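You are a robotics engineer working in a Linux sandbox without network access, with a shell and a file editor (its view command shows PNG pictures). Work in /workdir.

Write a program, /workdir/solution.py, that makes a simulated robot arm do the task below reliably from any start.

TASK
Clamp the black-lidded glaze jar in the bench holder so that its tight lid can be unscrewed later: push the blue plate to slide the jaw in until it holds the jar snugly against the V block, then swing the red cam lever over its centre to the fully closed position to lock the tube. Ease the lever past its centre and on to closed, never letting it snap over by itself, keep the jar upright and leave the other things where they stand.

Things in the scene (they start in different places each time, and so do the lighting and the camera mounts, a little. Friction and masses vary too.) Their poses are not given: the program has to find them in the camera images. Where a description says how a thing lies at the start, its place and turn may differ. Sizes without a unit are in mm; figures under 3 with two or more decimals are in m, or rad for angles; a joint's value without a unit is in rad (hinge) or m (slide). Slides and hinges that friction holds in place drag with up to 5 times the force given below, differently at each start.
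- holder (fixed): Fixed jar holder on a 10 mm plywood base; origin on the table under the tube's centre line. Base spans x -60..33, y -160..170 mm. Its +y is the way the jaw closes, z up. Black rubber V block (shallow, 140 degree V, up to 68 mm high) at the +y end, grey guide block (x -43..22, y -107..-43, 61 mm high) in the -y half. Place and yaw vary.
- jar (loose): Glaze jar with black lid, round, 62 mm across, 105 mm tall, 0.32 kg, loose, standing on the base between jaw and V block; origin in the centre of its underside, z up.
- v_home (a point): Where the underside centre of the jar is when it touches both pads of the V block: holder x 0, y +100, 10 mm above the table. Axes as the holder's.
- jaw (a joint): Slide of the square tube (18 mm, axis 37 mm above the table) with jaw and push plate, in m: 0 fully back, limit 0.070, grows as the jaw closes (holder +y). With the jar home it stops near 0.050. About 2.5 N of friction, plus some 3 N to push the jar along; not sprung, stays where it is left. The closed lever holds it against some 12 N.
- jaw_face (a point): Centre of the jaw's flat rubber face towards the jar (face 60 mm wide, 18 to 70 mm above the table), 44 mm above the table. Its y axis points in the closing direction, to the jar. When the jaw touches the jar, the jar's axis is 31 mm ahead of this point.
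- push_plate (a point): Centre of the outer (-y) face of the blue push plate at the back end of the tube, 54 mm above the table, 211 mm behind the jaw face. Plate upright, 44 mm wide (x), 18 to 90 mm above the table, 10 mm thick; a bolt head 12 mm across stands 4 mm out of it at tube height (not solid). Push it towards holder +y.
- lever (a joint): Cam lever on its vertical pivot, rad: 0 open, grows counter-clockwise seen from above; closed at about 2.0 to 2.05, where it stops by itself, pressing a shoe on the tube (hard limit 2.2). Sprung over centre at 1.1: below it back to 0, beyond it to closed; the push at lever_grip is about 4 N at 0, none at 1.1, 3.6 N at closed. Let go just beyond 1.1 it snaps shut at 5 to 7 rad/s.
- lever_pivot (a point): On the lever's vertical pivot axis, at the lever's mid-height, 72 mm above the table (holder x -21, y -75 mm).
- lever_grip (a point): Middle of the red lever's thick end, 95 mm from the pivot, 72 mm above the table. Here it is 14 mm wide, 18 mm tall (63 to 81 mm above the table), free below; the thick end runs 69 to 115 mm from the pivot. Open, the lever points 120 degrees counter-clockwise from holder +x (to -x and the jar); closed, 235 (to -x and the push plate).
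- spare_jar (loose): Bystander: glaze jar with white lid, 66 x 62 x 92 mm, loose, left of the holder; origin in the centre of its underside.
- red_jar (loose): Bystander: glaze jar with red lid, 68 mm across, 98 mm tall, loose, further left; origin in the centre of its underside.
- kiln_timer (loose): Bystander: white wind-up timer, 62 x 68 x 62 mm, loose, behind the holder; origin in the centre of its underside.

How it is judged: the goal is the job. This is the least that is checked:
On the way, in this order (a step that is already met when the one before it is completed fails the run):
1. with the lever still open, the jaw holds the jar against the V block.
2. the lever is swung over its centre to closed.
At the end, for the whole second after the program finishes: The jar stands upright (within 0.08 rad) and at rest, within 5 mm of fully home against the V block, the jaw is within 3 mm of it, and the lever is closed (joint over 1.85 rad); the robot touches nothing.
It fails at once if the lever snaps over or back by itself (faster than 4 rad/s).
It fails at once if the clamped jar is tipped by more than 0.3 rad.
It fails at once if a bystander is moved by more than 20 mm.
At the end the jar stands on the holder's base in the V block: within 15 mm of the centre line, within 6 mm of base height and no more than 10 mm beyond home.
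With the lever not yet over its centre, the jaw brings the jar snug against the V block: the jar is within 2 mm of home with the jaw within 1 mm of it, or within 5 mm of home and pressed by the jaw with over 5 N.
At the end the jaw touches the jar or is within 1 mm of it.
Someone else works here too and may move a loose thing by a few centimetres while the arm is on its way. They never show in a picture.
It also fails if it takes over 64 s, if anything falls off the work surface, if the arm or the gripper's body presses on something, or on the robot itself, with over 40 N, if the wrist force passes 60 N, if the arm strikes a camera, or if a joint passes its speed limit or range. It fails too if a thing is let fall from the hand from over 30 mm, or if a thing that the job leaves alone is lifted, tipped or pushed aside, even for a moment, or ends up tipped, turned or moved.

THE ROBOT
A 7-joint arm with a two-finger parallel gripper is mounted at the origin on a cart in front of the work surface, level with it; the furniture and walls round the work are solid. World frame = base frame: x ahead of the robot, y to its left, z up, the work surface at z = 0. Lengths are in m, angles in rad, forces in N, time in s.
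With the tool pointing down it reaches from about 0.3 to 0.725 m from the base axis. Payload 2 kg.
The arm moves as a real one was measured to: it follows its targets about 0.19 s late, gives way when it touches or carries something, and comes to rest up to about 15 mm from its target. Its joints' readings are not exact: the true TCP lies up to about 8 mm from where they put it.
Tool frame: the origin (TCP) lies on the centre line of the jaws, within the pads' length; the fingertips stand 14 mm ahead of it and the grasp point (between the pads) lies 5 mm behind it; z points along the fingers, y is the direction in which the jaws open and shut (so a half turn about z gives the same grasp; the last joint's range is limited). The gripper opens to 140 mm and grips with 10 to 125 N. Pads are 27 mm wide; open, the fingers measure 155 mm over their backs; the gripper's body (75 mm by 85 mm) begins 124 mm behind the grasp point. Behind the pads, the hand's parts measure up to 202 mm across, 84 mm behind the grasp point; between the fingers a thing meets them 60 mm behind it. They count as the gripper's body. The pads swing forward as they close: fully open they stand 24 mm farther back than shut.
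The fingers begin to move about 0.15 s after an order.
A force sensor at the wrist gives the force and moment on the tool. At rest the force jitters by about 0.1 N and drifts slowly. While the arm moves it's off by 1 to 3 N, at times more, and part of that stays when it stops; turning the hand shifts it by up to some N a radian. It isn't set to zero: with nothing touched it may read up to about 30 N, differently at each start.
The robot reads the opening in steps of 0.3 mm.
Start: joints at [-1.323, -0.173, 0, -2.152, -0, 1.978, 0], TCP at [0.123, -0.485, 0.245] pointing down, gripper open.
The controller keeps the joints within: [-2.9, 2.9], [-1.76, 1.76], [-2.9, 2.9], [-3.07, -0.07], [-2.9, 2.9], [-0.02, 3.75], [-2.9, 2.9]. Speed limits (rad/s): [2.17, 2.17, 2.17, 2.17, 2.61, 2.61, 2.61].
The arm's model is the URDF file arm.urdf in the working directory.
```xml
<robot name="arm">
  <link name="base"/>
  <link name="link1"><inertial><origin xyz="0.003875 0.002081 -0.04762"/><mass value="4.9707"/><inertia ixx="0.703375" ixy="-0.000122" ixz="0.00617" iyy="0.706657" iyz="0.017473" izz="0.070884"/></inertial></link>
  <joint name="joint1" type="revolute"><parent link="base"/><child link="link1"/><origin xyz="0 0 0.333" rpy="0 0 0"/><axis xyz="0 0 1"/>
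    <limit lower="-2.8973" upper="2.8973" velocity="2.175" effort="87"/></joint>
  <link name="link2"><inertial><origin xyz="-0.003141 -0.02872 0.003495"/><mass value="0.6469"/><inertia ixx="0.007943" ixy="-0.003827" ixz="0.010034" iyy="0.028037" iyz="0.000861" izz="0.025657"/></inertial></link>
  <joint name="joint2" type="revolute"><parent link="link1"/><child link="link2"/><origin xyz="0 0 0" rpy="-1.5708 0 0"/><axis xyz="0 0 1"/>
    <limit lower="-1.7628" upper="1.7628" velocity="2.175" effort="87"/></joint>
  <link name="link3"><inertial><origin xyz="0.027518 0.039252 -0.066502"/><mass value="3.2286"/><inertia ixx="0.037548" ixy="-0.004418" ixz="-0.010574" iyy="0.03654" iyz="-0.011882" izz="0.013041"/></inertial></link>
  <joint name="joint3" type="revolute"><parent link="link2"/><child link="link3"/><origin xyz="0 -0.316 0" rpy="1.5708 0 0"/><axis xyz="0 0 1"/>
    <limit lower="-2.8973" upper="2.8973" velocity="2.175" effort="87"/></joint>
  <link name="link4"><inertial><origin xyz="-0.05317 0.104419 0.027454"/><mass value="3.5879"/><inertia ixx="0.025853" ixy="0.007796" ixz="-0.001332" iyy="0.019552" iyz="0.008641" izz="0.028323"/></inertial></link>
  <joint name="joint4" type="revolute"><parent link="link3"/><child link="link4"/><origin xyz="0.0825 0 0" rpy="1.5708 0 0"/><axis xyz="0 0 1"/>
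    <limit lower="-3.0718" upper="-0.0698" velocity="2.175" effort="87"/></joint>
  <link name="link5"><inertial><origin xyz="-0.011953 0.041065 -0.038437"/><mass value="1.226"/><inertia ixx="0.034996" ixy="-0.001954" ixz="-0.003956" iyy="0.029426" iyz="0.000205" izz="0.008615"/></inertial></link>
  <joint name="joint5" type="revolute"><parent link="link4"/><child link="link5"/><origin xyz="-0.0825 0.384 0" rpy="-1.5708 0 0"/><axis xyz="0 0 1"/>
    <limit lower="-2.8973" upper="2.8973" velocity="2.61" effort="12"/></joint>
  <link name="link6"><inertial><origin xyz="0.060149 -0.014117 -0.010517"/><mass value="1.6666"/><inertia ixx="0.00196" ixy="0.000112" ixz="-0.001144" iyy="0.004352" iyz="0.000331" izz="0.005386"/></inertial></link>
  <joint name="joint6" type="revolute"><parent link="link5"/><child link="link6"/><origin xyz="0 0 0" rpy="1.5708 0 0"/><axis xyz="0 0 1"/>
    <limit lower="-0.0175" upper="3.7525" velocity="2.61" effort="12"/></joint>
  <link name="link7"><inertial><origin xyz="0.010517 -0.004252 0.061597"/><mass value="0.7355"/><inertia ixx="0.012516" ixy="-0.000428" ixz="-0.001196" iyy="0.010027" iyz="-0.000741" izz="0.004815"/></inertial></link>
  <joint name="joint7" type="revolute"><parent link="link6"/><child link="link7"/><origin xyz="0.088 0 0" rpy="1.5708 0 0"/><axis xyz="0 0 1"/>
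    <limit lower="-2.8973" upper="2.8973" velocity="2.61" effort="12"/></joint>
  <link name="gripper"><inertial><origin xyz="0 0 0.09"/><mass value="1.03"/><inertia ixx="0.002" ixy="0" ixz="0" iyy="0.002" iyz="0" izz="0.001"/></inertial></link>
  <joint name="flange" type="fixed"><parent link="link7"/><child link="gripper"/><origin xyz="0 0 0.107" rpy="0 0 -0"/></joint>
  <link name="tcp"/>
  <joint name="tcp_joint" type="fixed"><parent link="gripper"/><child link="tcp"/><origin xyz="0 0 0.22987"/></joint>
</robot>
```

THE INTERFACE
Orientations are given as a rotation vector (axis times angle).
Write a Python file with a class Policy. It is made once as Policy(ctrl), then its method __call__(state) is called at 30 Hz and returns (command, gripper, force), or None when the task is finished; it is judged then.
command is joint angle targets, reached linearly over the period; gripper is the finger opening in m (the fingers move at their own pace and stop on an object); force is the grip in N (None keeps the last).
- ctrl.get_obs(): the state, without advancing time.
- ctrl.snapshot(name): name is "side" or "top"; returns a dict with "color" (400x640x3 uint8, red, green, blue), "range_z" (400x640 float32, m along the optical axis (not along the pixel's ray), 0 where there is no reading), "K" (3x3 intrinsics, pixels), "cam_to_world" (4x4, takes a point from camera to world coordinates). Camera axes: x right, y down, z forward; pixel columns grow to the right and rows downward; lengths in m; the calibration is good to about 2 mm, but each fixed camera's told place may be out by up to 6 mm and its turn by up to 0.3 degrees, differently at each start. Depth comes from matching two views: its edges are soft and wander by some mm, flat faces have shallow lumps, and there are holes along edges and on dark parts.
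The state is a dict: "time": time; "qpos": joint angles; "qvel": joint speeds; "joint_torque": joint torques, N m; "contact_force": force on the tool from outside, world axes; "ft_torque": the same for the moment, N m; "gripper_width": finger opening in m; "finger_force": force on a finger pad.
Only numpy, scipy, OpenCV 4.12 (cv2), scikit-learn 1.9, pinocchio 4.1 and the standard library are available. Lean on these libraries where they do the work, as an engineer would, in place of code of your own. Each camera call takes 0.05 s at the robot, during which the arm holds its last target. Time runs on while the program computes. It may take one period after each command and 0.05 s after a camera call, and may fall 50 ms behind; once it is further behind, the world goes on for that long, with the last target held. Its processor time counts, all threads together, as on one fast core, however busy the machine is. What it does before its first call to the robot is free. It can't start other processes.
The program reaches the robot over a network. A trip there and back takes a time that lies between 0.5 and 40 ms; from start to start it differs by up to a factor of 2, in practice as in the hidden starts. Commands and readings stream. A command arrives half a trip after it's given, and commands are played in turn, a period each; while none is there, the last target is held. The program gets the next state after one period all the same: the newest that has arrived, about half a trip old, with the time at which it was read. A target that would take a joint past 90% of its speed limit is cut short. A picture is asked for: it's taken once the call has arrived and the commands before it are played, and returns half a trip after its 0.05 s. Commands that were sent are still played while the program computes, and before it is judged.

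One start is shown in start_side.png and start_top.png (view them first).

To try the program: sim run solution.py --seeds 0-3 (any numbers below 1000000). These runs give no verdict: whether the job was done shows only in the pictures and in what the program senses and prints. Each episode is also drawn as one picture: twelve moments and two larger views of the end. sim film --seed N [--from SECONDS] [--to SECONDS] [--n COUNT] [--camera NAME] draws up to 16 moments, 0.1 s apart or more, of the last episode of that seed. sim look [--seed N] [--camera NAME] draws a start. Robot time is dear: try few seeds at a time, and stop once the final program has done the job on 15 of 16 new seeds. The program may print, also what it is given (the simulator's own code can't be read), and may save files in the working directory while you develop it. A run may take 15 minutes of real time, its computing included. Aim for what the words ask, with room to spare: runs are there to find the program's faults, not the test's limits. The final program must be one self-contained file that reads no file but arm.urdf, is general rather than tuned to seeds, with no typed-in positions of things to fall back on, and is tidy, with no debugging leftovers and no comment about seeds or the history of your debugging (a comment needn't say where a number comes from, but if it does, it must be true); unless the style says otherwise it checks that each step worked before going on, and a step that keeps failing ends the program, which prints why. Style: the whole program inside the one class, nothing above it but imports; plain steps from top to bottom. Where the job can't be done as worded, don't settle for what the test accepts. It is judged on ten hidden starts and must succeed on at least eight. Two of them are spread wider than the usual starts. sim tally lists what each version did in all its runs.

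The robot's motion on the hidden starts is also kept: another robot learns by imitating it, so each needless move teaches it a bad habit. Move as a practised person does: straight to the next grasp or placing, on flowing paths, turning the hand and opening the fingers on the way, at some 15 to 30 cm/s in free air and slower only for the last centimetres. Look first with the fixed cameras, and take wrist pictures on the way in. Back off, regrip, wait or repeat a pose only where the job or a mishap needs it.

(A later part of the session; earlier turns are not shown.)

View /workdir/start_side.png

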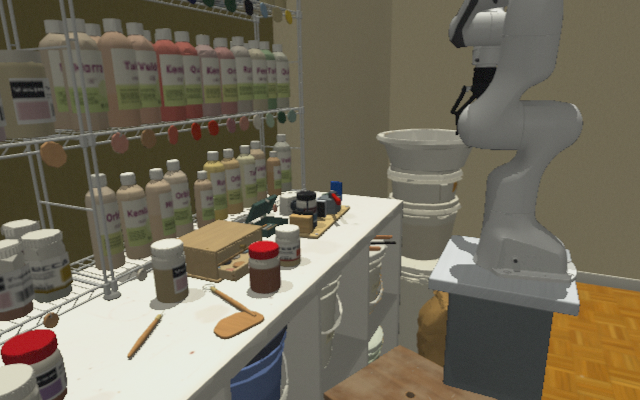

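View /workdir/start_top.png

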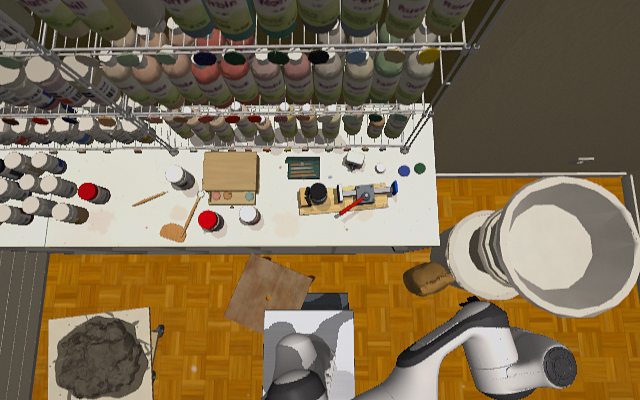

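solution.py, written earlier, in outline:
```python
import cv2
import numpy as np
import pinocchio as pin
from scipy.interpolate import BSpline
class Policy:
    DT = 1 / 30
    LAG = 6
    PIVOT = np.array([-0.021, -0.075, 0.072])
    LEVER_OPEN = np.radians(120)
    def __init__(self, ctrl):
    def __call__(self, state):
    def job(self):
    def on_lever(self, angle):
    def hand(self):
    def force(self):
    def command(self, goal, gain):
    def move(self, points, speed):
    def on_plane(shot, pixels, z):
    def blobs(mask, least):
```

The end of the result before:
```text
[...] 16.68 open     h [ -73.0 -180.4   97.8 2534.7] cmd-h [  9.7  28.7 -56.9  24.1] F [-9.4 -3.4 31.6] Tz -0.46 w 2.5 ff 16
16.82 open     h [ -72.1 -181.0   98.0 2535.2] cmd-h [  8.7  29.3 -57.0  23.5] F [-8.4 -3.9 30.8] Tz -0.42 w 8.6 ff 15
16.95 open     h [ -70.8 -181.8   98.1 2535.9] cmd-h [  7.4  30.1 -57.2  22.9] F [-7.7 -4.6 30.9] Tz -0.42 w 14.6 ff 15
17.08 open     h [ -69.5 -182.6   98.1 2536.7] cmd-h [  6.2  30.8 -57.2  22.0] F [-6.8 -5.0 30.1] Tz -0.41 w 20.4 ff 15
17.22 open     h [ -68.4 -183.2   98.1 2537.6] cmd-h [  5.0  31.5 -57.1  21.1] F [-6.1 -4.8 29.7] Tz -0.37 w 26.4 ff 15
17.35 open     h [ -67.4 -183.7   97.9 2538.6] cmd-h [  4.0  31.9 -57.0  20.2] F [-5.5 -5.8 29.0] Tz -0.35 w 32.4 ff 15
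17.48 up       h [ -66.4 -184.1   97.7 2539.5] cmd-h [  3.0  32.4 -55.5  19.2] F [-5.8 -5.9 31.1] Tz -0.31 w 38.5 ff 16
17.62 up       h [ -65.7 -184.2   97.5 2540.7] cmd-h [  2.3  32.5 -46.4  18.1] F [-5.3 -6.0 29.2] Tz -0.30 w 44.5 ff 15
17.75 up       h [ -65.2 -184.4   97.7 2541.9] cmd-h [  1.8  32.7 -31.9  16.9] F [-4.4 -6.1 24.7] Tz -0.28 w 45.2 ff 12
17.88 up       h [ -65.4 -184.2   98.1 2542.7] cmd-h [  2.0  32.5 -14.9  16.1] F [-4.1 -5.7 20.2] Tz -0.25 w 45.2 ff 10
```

```bash
cd /workdir; cat > jar.py <<'E'
import numpy as np,pickle,glob,cv2
from solution import Policy
def proj(s,P):
    T=s['cam_to_world'];c=(P-T[:3,3])@T[:3,:3]@s['K'].T;return c[...,:2]/c[...,2:]
items=[]
for f in sorted(glob.glob('data/s*.pkl')):
    d=pickle.load(open(f,'rb'));p=Policy(None);p.find_holder(d['top']);items.append((d['top'],p.holder.homogeneous))
for f in sorted(glob.glob('data/r*.pkl')):
    d=pickle.load(open(f,'rb'));items+=[(s,d['H']) for n,t,s in d['shots'] if n=='top']
ims=[]
for s,H in items:
    X,Y=np.mgrid[-80:81,10:171]*1e-3
    uv=proj(s,np.dstack([X,Y,X*0+.115])@H[:3,:3].T+H[:3,3]).astype('f4')
    im=cv2.remap(s['color'],uv,None,cv2.INTER_LINEAR);g=np.log(im.max(2)+5.).astype('f4')
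    r=np.hypot(*np.mgrid[-40:41,-40:41]);out=[]
    for R in(26,27,28,29,30,31):
        ring=(r>R)&(r<R+3);disc=r<=R-1
        sc=cv2.filter2D(np.minimum(g,np.percentile(g,5)+.5),-1,ring/ring.sum()-disc/disc.sum());i,j=np.unravel_index(sc.argmax(),sc.shape);out.append((R,int(i-80),int(j+10),round(float(sc.max()),2)))
    print(out);R,i,j,_=out[2]
    im=cv2.resize(((im[...,::-1]/255)**.5*255).astype('u1'),None,fx=3,fy=3);cv2.circle(im,((j-10)*3+1,(i+80)*3+1),R*3,(0,255,0));cv2.line(im,(0,241),(500,241),(255,0,0));ims.append(im)
cv2.imwrite('a.png',np.vstack([np.hstack(ims[k:k+4]) for k in range(0,16,4)]))
E
python jar.py
```

View /workdir/a.png

```text
[(26, -11, 89, 0.21), (27, -6, 83, 0.25), (28, -7, 84, 0.36), (29, -7, 84, 0.42), (30, -7, 85, 0.44), (31, -7, 85, 0.42)]
[(26, 2, 95, 0.2), (27, 0, 94, 0.21), (28, -3, 92, 0.27), (29, -4, 92, 0.35), (30, -5, 92, 0.39), (31, -5, 91, 0.39)]
[(26, 2, 109, 0.24), (27, -6, 84, 0.25), (28, -6, 85, 0.34), (29, -6, 85, 0.38), (30, -6, 85, 0.37), (31, -6, 84, 0.33)]
[(26, 4, 91, 0.21), (27, -2, 90, 0.3), (28, -2, 90, 0.41), (29, -2, 90, 0.44), (30, -2, 90, 0.42), (31, -1, 91, 0.39)]
[(26, -4, 85, 0.22), (27, -2, 87, 0.28), (28, -1, 88, 0.36), (29, -1, 88, 0.39), (30, -1, 87, 0.37), (31, -1, 86, 0.35)]
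[(26, -2, 111, 0.24), (27, -4, 114, 0.23), (28, -2, 91, 0.28), (29, -2, 90, 0.33), (30, -2, 89, 0.33), (31, -1, 88, 0.3)]
[(26, -6, 87, 0.22), (27, -3, 90, 0.28), (28, -3, 91, 0.38), (29, -4, 91, 0.4), (30, -4, 90, 0.38), (31, -3, 89, 0.34)]
[(26, -6, 118, 0.24), (27, -6, 118, 0.23), (28, -6, 92, 0.27), (29, -6, 92, 0.29), (30, -6, 91, 0.28), (31, -5, 90, 0.26)]
[(26, 4, 91, 0.21), (27, -2, 90, 0.3), (28, -2, 90, 0.41), (29, -2, 90, 0.44), (30, -2, 90, 0.42), (31, -1, 91, 0.39)]
[(26, -3, 85, 0.21), (27, -2, 90, 0.3), (28, -2, 90, 0.4), (29, -2, 90, 0.43), (30, -2, 90, 0.41), (31, -1, 91, 0.38)]
[(26, -20, 123, 0.2), (27, -20, 120, 0.2), (28, -3, 100, 0.27), (29, -2, 99, 0.29), (30, -2, 98, 0.29), (31, -3, 96, 0.28)]
[(26, -20, 123, 0.2), (27, -20, 121, 0.2), (28, -2, 99, 0.28), (29, -2, 99, 0.3), (30, -2, 98, 0.3), (31, -2, 96, 0.3)]
[(26, -4, 85, 0.22), (27, -2, 87, 0.28), (28, -1, 88, 0.36), (29, -1, 88, 0.39), (30, -1, 87, 0.37), (31, -1, 86, 0.35)]
[(26, -3, 85, 0.22), (27, -2, 87, 0.27), (28, -2, 88, 0.35), (29, -1, 88, 0.37), (30, -1, 87, 0.36), (31, -1, 86, 0.34)]
[(26, -3, 96, 0.22), (27, 0, 97, 0.26), (28, 0, 99, 0.32), (29, 0, 99, 0.35), (30, 0, 101, 0.36), (31, 1, 101, 0.36)]
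[(26, -3, 96, 0.24), (27, -1, 97, 0.27), (28, 0, 98, 0.33), (29, 0, 99, 0.35), (30, 0, 101, 0.37), (31, 1, 101, 0.38)]
```

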